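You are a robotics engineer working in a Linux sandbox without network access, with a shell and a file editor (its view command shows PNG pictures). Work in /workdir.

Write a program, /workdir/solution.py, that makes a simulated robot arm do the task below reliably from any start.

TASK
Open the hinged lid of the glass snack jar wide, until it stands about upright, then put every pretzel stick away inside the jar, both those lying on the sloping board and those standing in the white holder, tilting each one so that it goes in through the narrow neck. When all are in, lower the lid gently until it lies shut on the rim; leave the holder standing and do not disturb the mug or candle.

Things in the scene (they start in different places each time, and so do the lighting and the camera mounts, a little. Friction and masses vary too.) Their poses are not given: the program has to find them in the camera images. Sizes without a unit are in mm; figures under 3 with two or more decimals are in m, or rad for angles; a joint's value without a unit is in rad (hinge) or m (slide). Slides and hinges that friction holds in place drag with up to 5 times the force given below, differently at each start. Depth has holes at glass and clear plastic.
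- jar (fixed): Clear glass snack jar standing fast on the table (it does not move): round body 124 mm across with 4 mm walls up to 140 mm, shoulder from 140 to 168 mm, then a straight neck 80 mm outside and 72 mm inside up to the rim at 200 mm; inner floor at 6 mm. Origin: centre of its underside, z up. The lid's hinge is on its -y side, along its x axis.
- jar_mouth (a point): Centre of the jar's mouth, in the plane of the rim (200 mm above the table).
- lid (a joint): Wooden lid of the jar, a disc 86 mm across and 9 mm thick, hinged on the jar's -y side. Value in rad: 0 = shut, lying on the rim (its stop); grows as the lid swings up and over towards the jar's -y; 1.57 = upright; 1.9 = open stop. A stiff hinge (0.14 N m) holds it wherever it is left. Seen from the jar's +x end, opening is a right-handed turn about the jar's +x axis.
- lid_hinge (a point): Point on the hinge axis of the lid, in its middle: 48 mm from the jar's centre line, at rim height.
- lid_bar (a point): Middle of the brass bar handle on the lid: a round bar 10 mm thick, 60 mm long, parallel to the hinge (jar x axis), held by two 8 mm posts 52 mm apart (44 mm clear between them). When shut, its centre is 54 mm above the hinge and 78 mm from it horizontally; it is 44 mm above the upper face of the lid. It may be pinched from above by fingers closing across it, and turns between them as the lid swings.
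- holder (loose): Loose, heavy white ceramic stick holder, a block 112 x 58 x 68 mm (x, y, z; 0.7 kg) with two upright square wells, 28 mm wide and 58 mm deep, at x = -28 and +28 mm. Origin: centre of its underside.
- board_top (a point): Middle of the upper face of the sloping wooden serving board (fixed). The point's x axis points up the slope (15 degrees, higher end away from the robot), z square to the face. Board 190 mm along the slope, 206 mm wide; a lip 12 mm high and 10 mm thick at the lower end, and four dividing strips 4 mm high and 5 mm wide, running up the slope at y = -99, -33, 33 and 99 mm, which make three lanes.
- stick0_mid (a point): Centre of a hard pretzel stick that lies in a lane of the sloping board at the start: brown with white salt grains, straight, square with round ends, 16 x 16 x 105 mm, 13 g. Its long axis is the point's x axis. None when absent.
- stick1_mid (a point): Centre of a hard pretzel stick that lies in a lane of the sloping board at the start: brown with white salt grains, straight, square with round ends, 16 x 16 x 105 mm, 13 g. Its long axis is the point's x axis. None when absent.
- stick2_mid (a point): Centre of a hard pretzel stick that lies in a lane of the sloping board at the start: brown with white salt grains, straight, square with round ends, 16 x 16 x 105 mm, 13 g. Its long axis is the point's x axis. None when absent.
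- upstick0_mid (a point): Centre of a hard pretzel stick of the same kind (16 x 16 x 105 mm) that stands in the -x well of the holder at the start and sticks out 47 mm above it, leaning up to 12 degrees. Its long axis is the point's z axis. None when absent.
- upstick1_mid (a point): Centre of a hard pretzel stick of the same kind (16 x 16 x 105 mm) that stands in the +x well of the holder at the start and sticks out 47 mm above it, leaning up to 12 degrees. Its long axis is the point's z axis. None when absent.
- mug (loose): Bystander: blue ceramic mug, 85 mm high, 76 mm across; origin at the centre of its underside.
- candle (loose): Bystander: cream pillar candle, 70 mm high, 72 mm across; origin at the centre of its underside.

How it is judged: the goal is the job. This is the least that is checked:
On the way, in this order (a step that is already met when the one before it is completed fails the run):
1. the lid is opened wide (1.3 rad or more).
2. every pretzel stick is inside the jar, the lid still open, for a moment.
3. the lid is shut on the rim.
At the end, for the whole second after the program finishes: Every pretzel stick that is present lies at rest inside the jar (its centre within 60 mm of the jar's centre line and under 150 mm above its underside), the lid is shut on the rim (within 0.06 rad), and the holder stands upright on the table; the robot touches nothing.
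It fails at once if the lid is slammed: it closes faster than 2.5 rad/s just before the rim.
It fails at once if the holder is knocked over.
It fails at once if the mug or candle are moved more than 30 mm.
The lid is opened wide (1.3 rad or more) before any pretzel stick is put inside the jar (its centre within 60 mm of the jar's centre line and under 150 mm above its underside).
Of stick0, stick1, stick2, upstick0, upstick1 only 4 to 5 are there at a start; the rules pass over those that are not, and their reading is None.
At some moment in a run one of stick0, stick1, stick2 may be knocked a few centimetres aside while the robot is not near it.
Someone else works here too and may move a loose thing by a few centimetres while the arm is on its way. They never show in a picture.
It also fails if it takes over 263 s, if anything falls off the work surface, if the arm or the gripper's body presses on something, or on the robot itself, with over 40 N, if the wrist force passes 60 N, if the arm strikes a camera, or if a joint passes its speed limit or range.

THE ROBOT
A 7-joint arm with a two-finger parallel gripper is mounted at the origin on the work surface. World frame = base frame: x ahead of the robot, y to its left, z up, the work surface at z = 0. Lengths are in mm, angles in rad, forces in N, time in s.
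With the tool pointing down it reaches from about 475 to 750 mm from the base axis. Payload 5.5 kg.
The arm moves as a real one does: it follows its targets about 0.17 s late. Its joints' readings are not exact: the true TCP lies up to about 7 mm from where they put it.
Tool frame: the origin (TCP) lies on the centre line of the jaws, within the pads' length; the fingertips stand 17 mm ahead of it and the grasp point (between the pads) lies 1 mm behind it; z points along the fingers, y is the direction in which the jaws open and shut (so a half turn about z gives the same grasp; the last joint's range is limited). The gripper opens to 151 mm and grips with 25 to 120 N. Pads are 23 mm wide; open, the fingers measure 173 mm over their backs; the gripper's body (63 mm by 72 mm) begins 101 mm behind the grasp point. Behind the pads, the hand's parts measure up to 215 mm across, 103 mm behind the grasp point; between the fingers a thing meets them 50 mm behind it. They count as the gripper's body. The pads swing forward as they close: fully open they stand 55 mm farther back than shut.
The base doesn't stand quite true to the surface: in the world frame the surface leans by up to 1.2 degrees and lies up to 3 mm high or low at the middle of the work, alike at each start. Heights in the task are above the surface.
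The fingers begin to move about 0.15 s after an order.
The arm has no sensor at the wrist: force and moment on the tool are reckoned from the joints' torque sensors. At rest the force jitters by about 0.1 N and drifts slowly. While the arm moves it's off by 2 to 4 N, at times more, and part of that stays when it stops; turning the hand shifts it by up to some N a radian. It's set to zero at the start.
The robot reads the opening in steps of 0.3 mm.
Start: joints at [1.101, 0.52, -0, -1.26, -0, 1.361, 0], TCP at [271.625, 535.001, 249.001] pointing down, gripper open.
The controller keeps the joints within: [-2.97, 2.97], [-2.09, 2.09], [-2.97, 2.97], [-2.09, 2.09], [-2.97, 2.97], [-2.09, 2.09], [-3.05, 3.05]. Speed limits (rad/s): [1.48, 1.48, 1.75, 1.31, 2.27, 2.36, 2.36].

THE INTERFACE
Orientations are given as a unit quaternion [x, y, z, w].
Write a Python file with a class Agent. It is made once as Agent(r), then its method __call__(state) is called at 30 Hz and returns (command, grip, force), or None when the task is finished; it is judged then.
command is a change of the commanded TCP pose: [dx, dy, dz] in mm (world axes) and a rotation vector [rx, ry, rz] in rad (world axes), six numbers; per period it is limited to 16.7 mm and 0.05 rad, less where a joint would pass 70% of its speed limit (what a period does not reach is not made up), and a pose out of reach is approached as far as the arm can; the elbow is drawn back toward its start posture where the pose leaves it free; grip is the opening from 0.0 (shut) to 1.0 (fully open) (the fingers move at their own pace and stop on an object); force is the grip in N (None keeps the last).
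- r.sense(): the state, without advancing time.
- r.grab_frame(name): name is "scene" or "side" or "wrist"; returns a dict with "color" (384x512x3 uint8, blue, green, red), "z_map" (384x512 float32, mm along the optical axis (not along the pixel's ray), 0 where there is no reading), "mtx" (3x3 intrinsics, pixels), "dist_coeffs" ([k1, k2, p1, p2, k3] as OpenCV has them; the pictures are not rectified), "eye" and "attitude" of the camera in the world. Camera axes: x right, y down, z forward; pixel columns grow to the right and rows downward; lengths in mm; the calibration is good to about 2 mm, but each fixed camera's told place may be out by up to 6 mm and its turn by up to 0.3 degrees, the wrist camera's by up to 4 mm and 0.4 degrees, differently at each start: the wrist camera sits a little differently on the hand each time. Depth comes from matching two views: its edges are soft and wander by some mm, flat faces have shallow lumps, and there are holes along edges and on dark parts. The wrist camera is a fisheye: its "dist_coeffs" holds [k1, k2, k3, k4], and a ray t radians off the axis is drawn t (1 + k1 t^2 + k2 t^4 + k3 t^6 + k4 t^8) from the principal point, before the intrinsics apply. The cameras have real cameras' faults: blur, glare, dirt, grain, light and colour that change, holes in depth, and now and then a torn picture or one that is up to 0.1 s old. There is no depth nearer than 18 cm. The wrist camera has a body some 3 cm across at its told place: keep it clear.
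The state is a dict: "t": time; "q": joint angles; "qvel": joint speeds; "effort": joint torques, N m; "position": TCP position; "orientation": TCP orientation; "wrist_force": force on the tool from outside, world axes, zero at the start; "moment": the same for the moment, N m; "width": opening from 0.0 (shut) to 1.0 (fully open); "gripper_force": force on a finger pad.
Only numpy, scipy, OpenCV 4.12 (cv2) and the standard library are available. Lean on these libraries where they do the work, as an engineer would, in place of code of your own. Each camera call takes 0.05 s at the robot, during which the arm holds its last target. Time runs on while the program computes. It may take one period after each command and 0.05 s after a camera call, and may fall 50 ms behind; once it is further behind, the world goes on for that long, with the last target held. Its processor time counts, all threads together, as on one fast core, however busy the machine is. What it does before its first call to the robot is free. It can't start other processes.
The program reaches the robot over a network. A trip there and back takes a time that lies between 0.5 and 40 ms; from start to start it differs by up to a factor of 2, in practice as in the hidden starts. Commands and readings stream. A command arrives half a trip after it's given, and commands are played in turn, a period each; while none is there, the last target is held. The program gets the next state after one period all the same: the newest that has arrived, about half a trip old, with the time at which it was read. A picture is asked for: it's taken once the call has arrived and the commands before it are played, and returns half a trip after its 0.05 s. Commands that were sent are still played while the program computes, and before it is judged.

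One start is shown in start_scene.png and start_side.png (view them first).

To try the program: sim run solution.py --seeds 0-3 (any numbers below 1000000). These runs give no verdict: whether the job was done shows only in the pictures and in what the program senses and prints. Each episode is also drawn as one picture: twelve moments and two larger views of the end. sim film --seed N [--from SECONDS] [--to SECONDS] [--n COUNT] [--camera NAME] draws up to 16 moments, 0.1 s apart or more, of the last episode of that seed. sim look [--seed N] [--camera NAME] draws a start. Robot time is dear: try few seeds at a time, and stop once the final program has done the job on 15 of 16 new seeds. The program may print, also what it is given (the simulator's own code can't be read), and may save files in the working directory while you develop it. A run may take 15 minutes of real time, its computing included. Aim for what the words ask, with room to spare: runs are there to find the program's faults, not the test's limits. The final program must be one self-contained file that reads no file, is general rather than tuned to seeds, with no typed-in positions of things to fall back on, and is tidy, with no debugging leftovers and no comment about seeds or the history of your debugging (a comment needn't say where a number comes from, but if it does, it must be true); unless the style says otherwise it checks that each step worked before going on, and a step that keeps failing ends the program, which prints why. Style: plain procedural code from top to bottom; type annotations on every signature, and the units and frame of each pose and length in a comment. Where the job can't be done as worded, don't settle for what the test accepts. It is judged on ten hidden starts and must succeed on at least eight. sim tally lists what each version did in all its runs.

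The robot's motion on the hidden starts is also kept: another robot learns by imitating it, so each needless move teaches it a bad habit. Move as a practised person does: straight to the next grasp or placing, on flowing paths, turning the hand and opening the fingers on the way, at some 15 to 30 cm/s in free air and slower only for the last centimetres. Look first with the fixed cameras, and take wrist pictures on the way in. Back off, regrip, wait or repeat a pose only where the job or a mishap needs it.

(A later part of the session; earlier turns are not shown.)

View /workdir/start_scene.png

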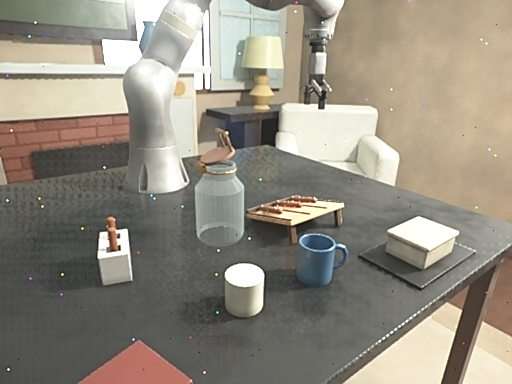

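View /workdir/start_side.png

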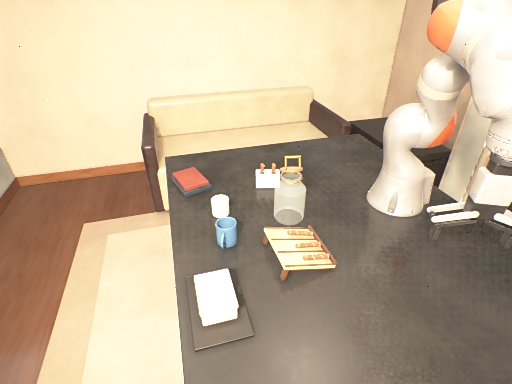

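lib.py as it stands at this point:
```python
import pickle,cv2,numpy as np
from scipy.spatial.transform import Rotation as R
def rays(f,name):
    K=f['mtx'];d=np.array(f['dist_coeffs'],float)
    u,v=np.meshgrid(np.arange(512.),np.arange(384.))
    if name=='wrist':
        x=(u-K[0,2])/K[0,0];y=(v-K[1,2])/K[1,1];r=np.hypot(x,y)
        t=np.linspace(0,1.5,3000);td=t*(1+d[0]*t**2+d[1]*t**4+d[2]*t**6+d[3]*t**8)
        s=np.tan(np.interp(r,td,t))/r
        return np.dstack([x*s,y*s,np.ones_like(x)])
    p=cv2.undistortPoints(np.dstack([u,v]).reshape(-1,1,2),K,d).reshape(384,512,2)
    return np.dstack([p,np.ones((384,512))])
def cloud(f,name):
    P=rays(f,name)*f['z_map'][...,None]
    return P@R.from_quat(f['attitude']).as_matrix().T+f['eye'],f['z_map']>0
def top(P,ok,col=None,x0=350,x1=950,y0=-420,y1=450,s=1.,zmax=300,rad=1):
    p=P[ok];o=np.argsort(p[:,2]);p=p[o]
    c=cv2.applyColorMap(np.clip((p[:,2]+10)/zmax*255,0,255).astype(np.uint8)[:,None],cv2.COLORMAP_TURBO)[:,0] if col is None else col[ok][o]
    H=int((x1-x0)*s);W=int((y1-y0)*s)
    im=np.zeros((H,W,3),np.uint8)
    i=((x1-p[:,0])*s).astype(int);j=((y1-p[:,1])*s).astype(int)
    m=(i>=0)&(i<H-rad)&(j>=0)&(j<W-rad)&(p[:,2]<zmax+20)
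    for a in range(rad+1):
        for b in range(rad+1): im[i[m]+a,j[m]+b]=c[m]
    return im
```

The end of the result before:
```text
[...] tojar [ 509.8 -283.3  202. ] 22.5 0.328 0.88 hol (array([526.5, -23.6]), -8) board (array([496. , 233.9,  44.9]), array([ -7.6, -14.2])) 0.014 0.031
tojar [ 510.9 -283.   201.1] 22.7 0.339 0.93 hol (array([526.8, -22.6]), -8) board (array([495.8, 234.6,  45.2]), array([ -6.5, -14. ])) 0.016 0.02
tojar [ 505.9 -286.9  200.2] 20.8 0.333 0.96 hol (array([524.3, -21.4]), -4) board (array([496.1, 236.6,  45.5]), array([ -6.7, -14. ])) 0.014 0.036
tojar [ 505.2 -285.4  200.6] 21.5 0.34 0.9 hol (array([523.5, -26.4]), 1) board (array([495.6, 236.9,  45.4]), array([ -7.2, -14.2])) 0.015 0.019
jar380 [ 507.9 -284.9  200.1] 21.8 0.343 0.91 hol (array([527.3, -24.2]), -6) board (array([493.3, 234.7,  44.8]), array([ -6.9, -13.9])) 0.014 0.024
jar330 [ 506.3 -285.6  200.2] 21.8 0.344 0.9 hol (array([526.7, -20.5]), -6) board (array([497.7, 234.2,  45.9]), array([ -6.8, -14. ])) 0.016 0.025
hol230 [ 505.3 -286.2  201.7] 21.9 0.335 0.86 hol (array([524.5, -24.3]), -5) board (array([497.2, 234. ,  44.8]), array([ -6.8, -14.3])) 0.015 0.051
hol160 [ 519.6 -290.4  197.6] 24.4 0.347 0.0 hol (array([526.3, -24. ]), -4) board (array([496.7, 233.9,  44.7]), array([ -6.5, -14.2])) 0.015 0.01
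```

```bash
cd /workdir; cat > exp.py <<'E'

import pickle,time
LEVER=230.
def tcp(arm): return Pose(arm.level.apply(arm.state['position']),arm.level*Rotation.from_quat(arm.state['orientation']))
def force(arm): return arm.level.apply(arm.state['wrist_force'])
def send(arm,v):
    arm.velocity=v; step=v[:3]*PERIOD; turn=v[3:]*PERIOD/LEVER
    arm.target=Pose(arm.target.position+step,Rotation.from_rotvec(turn)*arm.target.rotation)
    b=arm.level.inv()
    return np.r_[b.apply(step),b.apply(turn)],arm.opening/FULL_OPENING,25.
def move(arm,g,speed=250,blend=0.3):
    while True:
        e=np.r_[g.position-arm.target.position,LEVER*(g.rotation*arm.target.rotation.inv()).as_rotvec()];D=np.linalg.norm(e)
        if D<blend: return
        dv=e/D*min(speed,np.sqrt(2*500*D),D*10)-arm.velocity
        yield send(arm,arm.velocity+dv*min(1,800/30/(np.linalg.norm(dv)+1e-9)))
def hold(arm,n):
    for i in range(n): yield send(arm,np.zeros(6))
def wrist(arm):
    p=depth_points(arm,'wrist',12); t=tcp(arm)
    fl=table_plane(p)@[*t.position[:2],1]; arm.floors.append(fl); 
    l=to_local(t,p); return p[(l[:,2]>25)|(np.hypot(l[:,0],l[:,1])>90)]
def run(arm):
    np.set_printoptions(precision=1,suppress=True,linewidth=160)
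    sc=depth_points(arm,'scene',25); pl=table_plane(sc); sc=flattened(sc,pl)
    sd=depth_points(arm,'side',35); p2=table_plane(sd); sd=flattened(sd,p2); pl=(pl+p2)/2
    arm.level=Rotation.align_vectors([UP],[[-pl[0],-pl[1],1]])[0]; arm.target=tcp(arm)
    jar=find_jar(sc); board=find_board(sd); arm.opening=40
    g=lambda h:Pose(bar_position(jar,jar.lid)+h*UP,hand_down(yaw_of(jar.mouth)))
    yield from move(arm,g(90),blend=20)
    for h in (55,45):
        p=wrist(arm); jar,q=fit_jar(p,jar,1.); print(jar.mouth.position,yaw_of(jar.mouth),jar.lid,q,arm.floors[-1])
        yield from move(arm,g(h)); yield from hold(arm,5)
    p=wrist(arm); jar,q=fit_jar(p,jar,1.); print(jar.mouth.position,yaw_of(jar.mouth),jar.lid,q,arm.floors[-1])
    yield from move(arm,g(0),100); yield from hold(arm,6)
    print('pre',force(arm)); arm.opening=0
    yield from hold(arm,20); print('pinch',force(arm),arm.state['width']*151,arm.state['gripper_force'],tcp(arm).position-arm.target.position)
    a=jar.lid;k=0
    while a<1.6:
        a+=0.5/30; d=bar_position(jar,a)-arm.target.position
        yield send(arm,np.r_[d*30,0,0,0]); k+=1
        if k%5==0:
            Rl=(jar.mouth.rotation*Rotation.from_euler('x',a-.085+.606)).inv()
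            print(round(a,2),'F(bar,rad,tan)',Rl.apply(force(arm)),'err',Rl.apply(tcp(arm).position-bar_position(jar,a-.095)),round(arm.state['width']*151,1),round(arm.state['gripper_force']))
    yield from hold(arm,10); arm.opening=34; yield from hold(arm,14); print('rel',force(arm))
    yield from move(arm,shifted(arm.target,70*UP)); yield from hold(arm,8)
    p=wrist(arm); j2,q=fit_jar(p,Jar(jar.mouth,1.6),1.); print(j2.mouth.position,yaw_of(j2.mouth),j2.lid,q)
    spot=from_local(board,np.array([50,0,0.]))
    yield from move(arm,Pose(np.r_[spot[:2],330],hand_down(yaw_of(board))),blend=60)
    arm.opening=18
    yield from move(arm,Pose(spot+80*UP,hand_down(yaw_of(board)))); yield from hold(arm,8)
    p=wrist(arm); l=to_local(board,p); board=board_frame(p[(abs(l)<[80,90,12]).all(1)],board.position)
    spot=from_local(board,np.array([50,0,0.]))
    yield from move(arm,Pose(spot+(17+10)*UP,hand_down(yaw_of(board))),100); yield from hold(arm,10)
    f0=force(arm)
    for k in range(120):
        yield send(arm,np.array([0,0,-5.,0,0,0]))
        f=force(arm)-f0
        if np.linalg.norm(f)>1.2: print('cmd',round(arm.target.position[2]-17-spot[2],2),'meas',round(tcp(arm).position[2]-17-spot[2],2),f)
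        if f[2]>18: break
    yield from hold(arm,10); print('rest cmd',round(arm.target.position[2]-17-spot[2],2),'meas',round(tcp(arm).position[2]-17-spot[2],2),force(arm)-f0)
    yield from move(arm,shifted(arm.target,20*UP))
    print(np.array(arm.floors))
class Agent:
    def __init__(s,r): s.arm=Arm(r,r.sense(),None); s.g=run(s.arm)
    def __call__(s,st):
        s.arm.state=st
        return next(s.g,None)
E
cat part1.py exp.py > dev.py; sim run dev.py --seeds 0-1
```

```text
seed 0: ran (19.43 s)
  peaks (forces smoothed over 0.04 s; joint_speed as a share of its limit): {'wrist_N': 36.81, 'joint_speed': 0.41}
  printed:
    [538.2 -53.3 208.7] -0.37641347927024416 0.15676880824520686 0.9140845070422535 9.32386848952088
    [538.7 -53.6 208.5] -0.38479754072098876 0.16691193065205606 0.9365918097754293 9.576524274091208
    [539.7 -53.1 208.7] -0.40220255232067975 0.16833692417428622 0.9426336375488917 9.59258403698773
    pre [ 3.5 -5.8 -0.5]
    pinch [6.2 2.7 6.8] 8.060676392572944 26.254679560661316 [0.4 0.8 0.3]
    0.25 F(bar,rad,tan) [ 4.6  8.6 -4.7] err [-0.  1.  2.] 8.1 26
    0.34 F(bar,rad,tan) [ 3.4 13.3 -5.5] err [ 0.   1.1 -0. ] 8.1 26
    0.42 F(bar,rad,tan) [ 1.8 19.  -6.7] err [ 0.1  1.4 -0.5] 8.1 27
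    0.5 F(bar,rad,tan) [-0.6 24.5 -7. ] err [ 0.1  1.6 -0.8] 8.1 27
    0.59 F(bar,rad,tan) [-2.5 32.4 -7.3] err [ 0.2  1.9 -1.1] 8.1 28
    0.67 F(bar,rad,tan) [-1.3 31.1 -5.8] err [ 0.2  1.7 -1. ] 8.1 28
    0.75 F(bar,rad,tan) [ 1.3 27.4 -5.3] err [ 0.3  1.5 -0.8] 8.1 28
    0.84 F(bar,rad,tan) [ 3.3 23.1 -4.9] err [ 0.3  1.2 -0.6] 8.1 28
    0.92 F(bar,rad,tan) [ 4.1 18.4 -5.8] err [ 0.3  0.9 -0.4] 8.1 28
    1.0 F(bar,rad,tan) [ 5.5 11.8 -5.4] err [ 0.3  0.6 -0.3] 8.1 28
    1.09 F(bar,rad,tan) [ 6.8  5.2 -4.7] err [ 0.3  0.2 -0.2] 8.1 27
    1.17 F(bar,rad,tan) [ 6.5  7.9 -5.3] err [ 0.4  0.2 -0.2] 8.1 27
    1.25 F(bar,rad,tan) [ 5.8  9.5 -4.5] err [ 0.4  0.1 -0.1] 8.1 27
    1.34 F(bar,rad,tan) [ 7.8  4.  -4.1] err [ 0.4  0.1 -0.1] 8.1 27
    1.42 F(bar,rad,tan) [ 7.4  5.3 -3.9] err [ 0.5  0.  -0.1] 8.1 27
    1.5 F(bar,rad,tan) [ 7.   2.8 -4.7] err [ 0.5 -0.  -0. ] 8.1 27
    1.59 F(bar,rad,tan) [ 7.5  6.4 -3.5] err [ 0.5 -0.1  0. ] 8.1 27
    rel [ 2.9 -6.1  0.2]
    [539.3 -51.8 210.5] -0.40299792729155254 1.574911850876005 0.6569037656903766
    cmd 6.37 meas 7.27 [ 0.3  1.1 -0.6]
    cmd 3.54 meas 4.43 [ 0.2  1.3 -0.3]
    cmd 3.04 meas 3.93 [ 0.   1.3 -0.5]
    cmd 2.87 meas 3.75 [-0.2  1.2 -0.7]
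    cmd 2.71 meas 3.59 [-0.2  1.5 -0.7]
    cmd 2.54 meas 3.43 [-0.3  1.5 -0.7]
    cmd 2.37 meas 3.25 [-0.1  1.1 -1.1]
    cmd 2.21 meas 3.09 [ 0.1  1.2 -1.2]
    cmd 2.04 meas 2.92 [-0.   1.4 -0.7]
    cmd 0.71 meas 1.6 [0.4 0.7 1.3]
    cmd 0.54 meas 1.48 [-0.3  0.3  3. ]
    cmd 0.37 meas 1.39 [-0.7  0.2  5.4]
    cmd 0.21 meas 1.31 [-1.3  0.   8.1]
    cmd 0.04 meas 1.23 [-2.4 -0.2 10.9]
    cmd -0.13 meas 1.17 [-2.7 -0.5 13.8]
    cmd -0.29 meas 1.11 [-3.4 -1.1 16.6]
    cmd -0.46 meas 1.05 [-4.2 -1.4 19.5]
    rest cmd -0.46 meas 0.85 [-8.3 -3.1 32. ]
    [9.3 9.6 9.6 9.7 8.6]
seed 1: ran (20.08 s)
  peaks (forces smoothed over 0.04 s; joint_speed as a share of its limit): {'wrist_N': 35.29, 'joint_speed': 0.48}
  printed:
    [ 509.3 -284.6  204.6] 0.38140785481263034 0.3342727163272453 0.9304347826086956 3.9221208688077547
    [ 507.4 -284.7  204.7] 0.3959990548239109 0.3457015477813751 0.919629057187017 3.963034799314438
    [ 508.7 -284.3  204.4] 0.37763327929884305 0.3468832161200893 0.9232995658465991 3.9984249928368487
    pre [-3.1  0.4  0.3]
    pinch [-0.9 -3.2 -2.3] 8.060676392572944 27.8191483207047 [ 0.2 -0.3 -0. ]
    0.43 F(bar,rad,tan) [-0.6 -2.8 -6. ] err [-0.  -0.   2.6] 8.1 27
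    0.51 F(bar,rad,tan) [-2.3  6.7 -7.4] err [-0.1  0.2  0.5] 8.1 28
    0.6 F(bar,rad,tan) [-4.2 19.7 -8.4] err [-0.2  0.6 -0.2] 8.1 30
    0.68 F(bar,rad,tan) [-7.4 22.7 -9.3] err [-0.2  0.8 -0.2] 8.1 31
    0.76 F(bar,rad,tan) [-7.7 23.9 -9.6] err [-0.3  0.8 -0.1] 8.1 31
    0.85 F(bar,rad,tan) [-7.8 25.4 -7.9] err [-0.5  0.7  0.1] 8.1 32
    0.93 F(bar,rad,tan) [-9.8 23.7 -6.9] err [-0.6  0.7  0.3] 8.1 32
    1.01 F(bar,rad,tan) [-11.   22.9  -7.4] err [-0.7  0.7  0.5] 8.1 33
    1.1 F(bar,rad,tan) [-13.4  20.2  -8. ] err [-0.9  0.6  0.6] 8.1 33
    1.18 F(bar,rad,tan) [-14.3  17.2  -8. ] err [-1.   0.6  0.7] 8.1 33
    1.26 F(bar,rad,tan) [-15.3  15.9  -8.5] err [-1.2  0.5  0.8] 8.1 33
    1.35 F(bar,rad,tan) [-15.8  13.3  -8.3] err [-1.3  0.4  0.8] 8.1 33
    1.43 F(bar,rad,tan) [-17.7  12.1  -7.6] err [-1.4  0.4  0.8] 8.1 33
    1.51 F(bar,rad,tan) [-18.7  11.3  -6.3] err [-1.6  0.3  0.9] 8.1 33
    1.6 F(bar,rad,tan) [-19.2   8.9  -7.5] err [-1.7  0.3  0.9] 8.1 34
    rel [-3.   0.3 -0.1]
    [ 506.8 -287.6  209.6] 0.37548011093596984 1.4999983057595072 0.6153846153846154
    cmd 5.21 meas 6.07 [-0.4  0.7  1. ]
    cmd 2.88 meas 3.72 [ 0.5  1.3 -0. ]
    cmd 2.71 meas 3.57 [0.4 1.5 0.2]
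    cmd 2.54 meas 3.39 [0.4 1.4 1.3]
    cmd 2.38 meas 3.25 [0.4 1.6 3. ]
    cmd 2.21 meas 3.14 [-0.2  1.   5.6]
    cmd 2.04 meas 3.04 [-0.8  0.9  9.2]
    cmd 1.88 meas 2.97 [-1.8  0.6 12.8]
    cmd 1.71 meas 2.9 [-2.7  0.3 16.1]
    cmd 1.54 meas 2.84 [-3.6  0.1 19.7]
    rest cmd 1.54 meas 2.6 [-7.3 -1.5 34.9]
    [3.9 4.  4.  3.9 4.2]
seed 0 drawn, picture: /workdir/pics/film_18_0.png
seed 1 drawn, picture: /workdir/pics/film_18_1.png
2 run
```

```bash
cd /workdir; cat > grab2.py <<'E'
import numpy as np, pickle, time
class Agent:
    def __init__(s,r): s.r=r; s.k=0
    def __call__(s,st):
        s.k+=1
        if s.k<34: return np.zeros(6),36/151,25
        pickle.dump((st,[s.r.grab_frame('wrist') for i in range(4)]),open(f'data/f_{int(time.time()*1000)}.pkl','wb'))
E
sim run grab2.py --seeds 0-9 | tail -1; i=0; for f in $(ls data/f_*); do mv $f data/fing$i.pkl; i=$((i+1)); done
cat > v.py <<'E'
from lib import *
np.set_printoptions(precision=1,suppress=True,linewidth=160)
ims=[]
for s in range(10):
    st,fr=pickle.load(open(f'data/fing{s}.pkl','rb')); w=st['width']*151
    im=np.zeros((560,900,3),np.uint8);out=[]
    for f in fr:
        P,ok=cloud(f,'wrist')
        z=f['z_map']; rng=cv2.dilate(z,np.ones((3,3)))-cv2.erode(np.where(z>0,z,1e6).astype(np.float32),np.ones((3,3)))
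        T=R.from_quat(st['orientation']).inv().apply(P[ok&(rng<12)]-st['position'])
        T=T[(abs(T)<[30,50,60]).all(1)&(T[:,2]<25)]
        pad=T[(T[:,2]>-15)&(T[:,2]<8)]
        x=np.median(pad[:,0])-11.5; y=(np.median(pad[pad[:,1]>0,1])+np.median(pad[pad[:,1]<0,1]))/2
        T=T-[x,y,0]
        ch=T[(abs(T[:,0])<8)&(T[:,2]>-36)&(T[:,2]<-12)&(abs(T[:,1])<w/2+6)]
        le=T[(abs(T[:,0])<8)&(T[:,2]<-38)]
        out.append([x,y,np.median(ch[:,2]),len(ch),np.median(le[:,2]) if len(le) else 0,len(le)])
        for t in T:
            cv2.circle(im,(int(300+t[1]*7),int(400+t[2]*7)),1,(255,255,255) if t[0]>8 else (0,200,255),-1)
            cv2.circle(im,(int(750+t[0]*7),int(400+t[2]*7)),1,(255,255,0),-1)
    out=np.array(out); print(s,w,out.mean(0),out.std(0))
    ims.append(im)
cv2.imwrite('pics/d.png',np.vstack([np.hstack(ims[:2]),np.hstack(ims[2:4])]))
E
python3 v.py
```

View /workdir/pics/d.png

```text
10 run
0 36.11183023872679 [ -2.4   1.2 -24.9 116.2 -45.4  78.8] [0.2 0.2 0.3 4.4 0.1 1.3]
1 36.11183023872679 [ -2.2  -2.2 -24.1 117.8 -45.4  73.5] [0.1 0.1 0.1 6.8 0.1 4.7]
2 36.11183023872679 [ -0.2   0.  -25.2 116.  -45.7  58.5] [0.2 0.1 0.1 1.6 0.2 2.1]
3 36.11183023872679 [ -2.2   1.1 -25.5 106.8 -46.3  59.8] [0.2 0.1 0.3 4.5 0.2 3.7]
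4 36.11183023872679 [  0.2   0.2 -20.5 119.8 -42.9  70.8] [0.1 0.1 0.2 6.9 0.1 2.7]
5 36.11183023872679 [  0.1   1.4 -27.4 138.5 -43.8  41. ] [0.2 0.2 0.2 6.3 0.5 3.2]
6 36.11183023872679 [ -0.3  -0.8 -25.6 106.  -45.8  50. ] [0.1 0.  0.2 4.8 0.1 3.1]
7 36.11183023872679 [  2.7   1.  -22.4 124.  -44.4  61.8] [0.1 0.1 0.4 8.2 0.1 3.3]
8 36.11183023872679 [ -1.1  -0.5 -24.9 117.  -45.5  67.8] [0.1 0.1 0.1 5.8 0.1 3.3]
9 36.11183023872679 [  0.7   1.7 -25.4 119.8 -45.3  55.8] [0.1 0.2 0.1 5.9 0.5 4.7]
```

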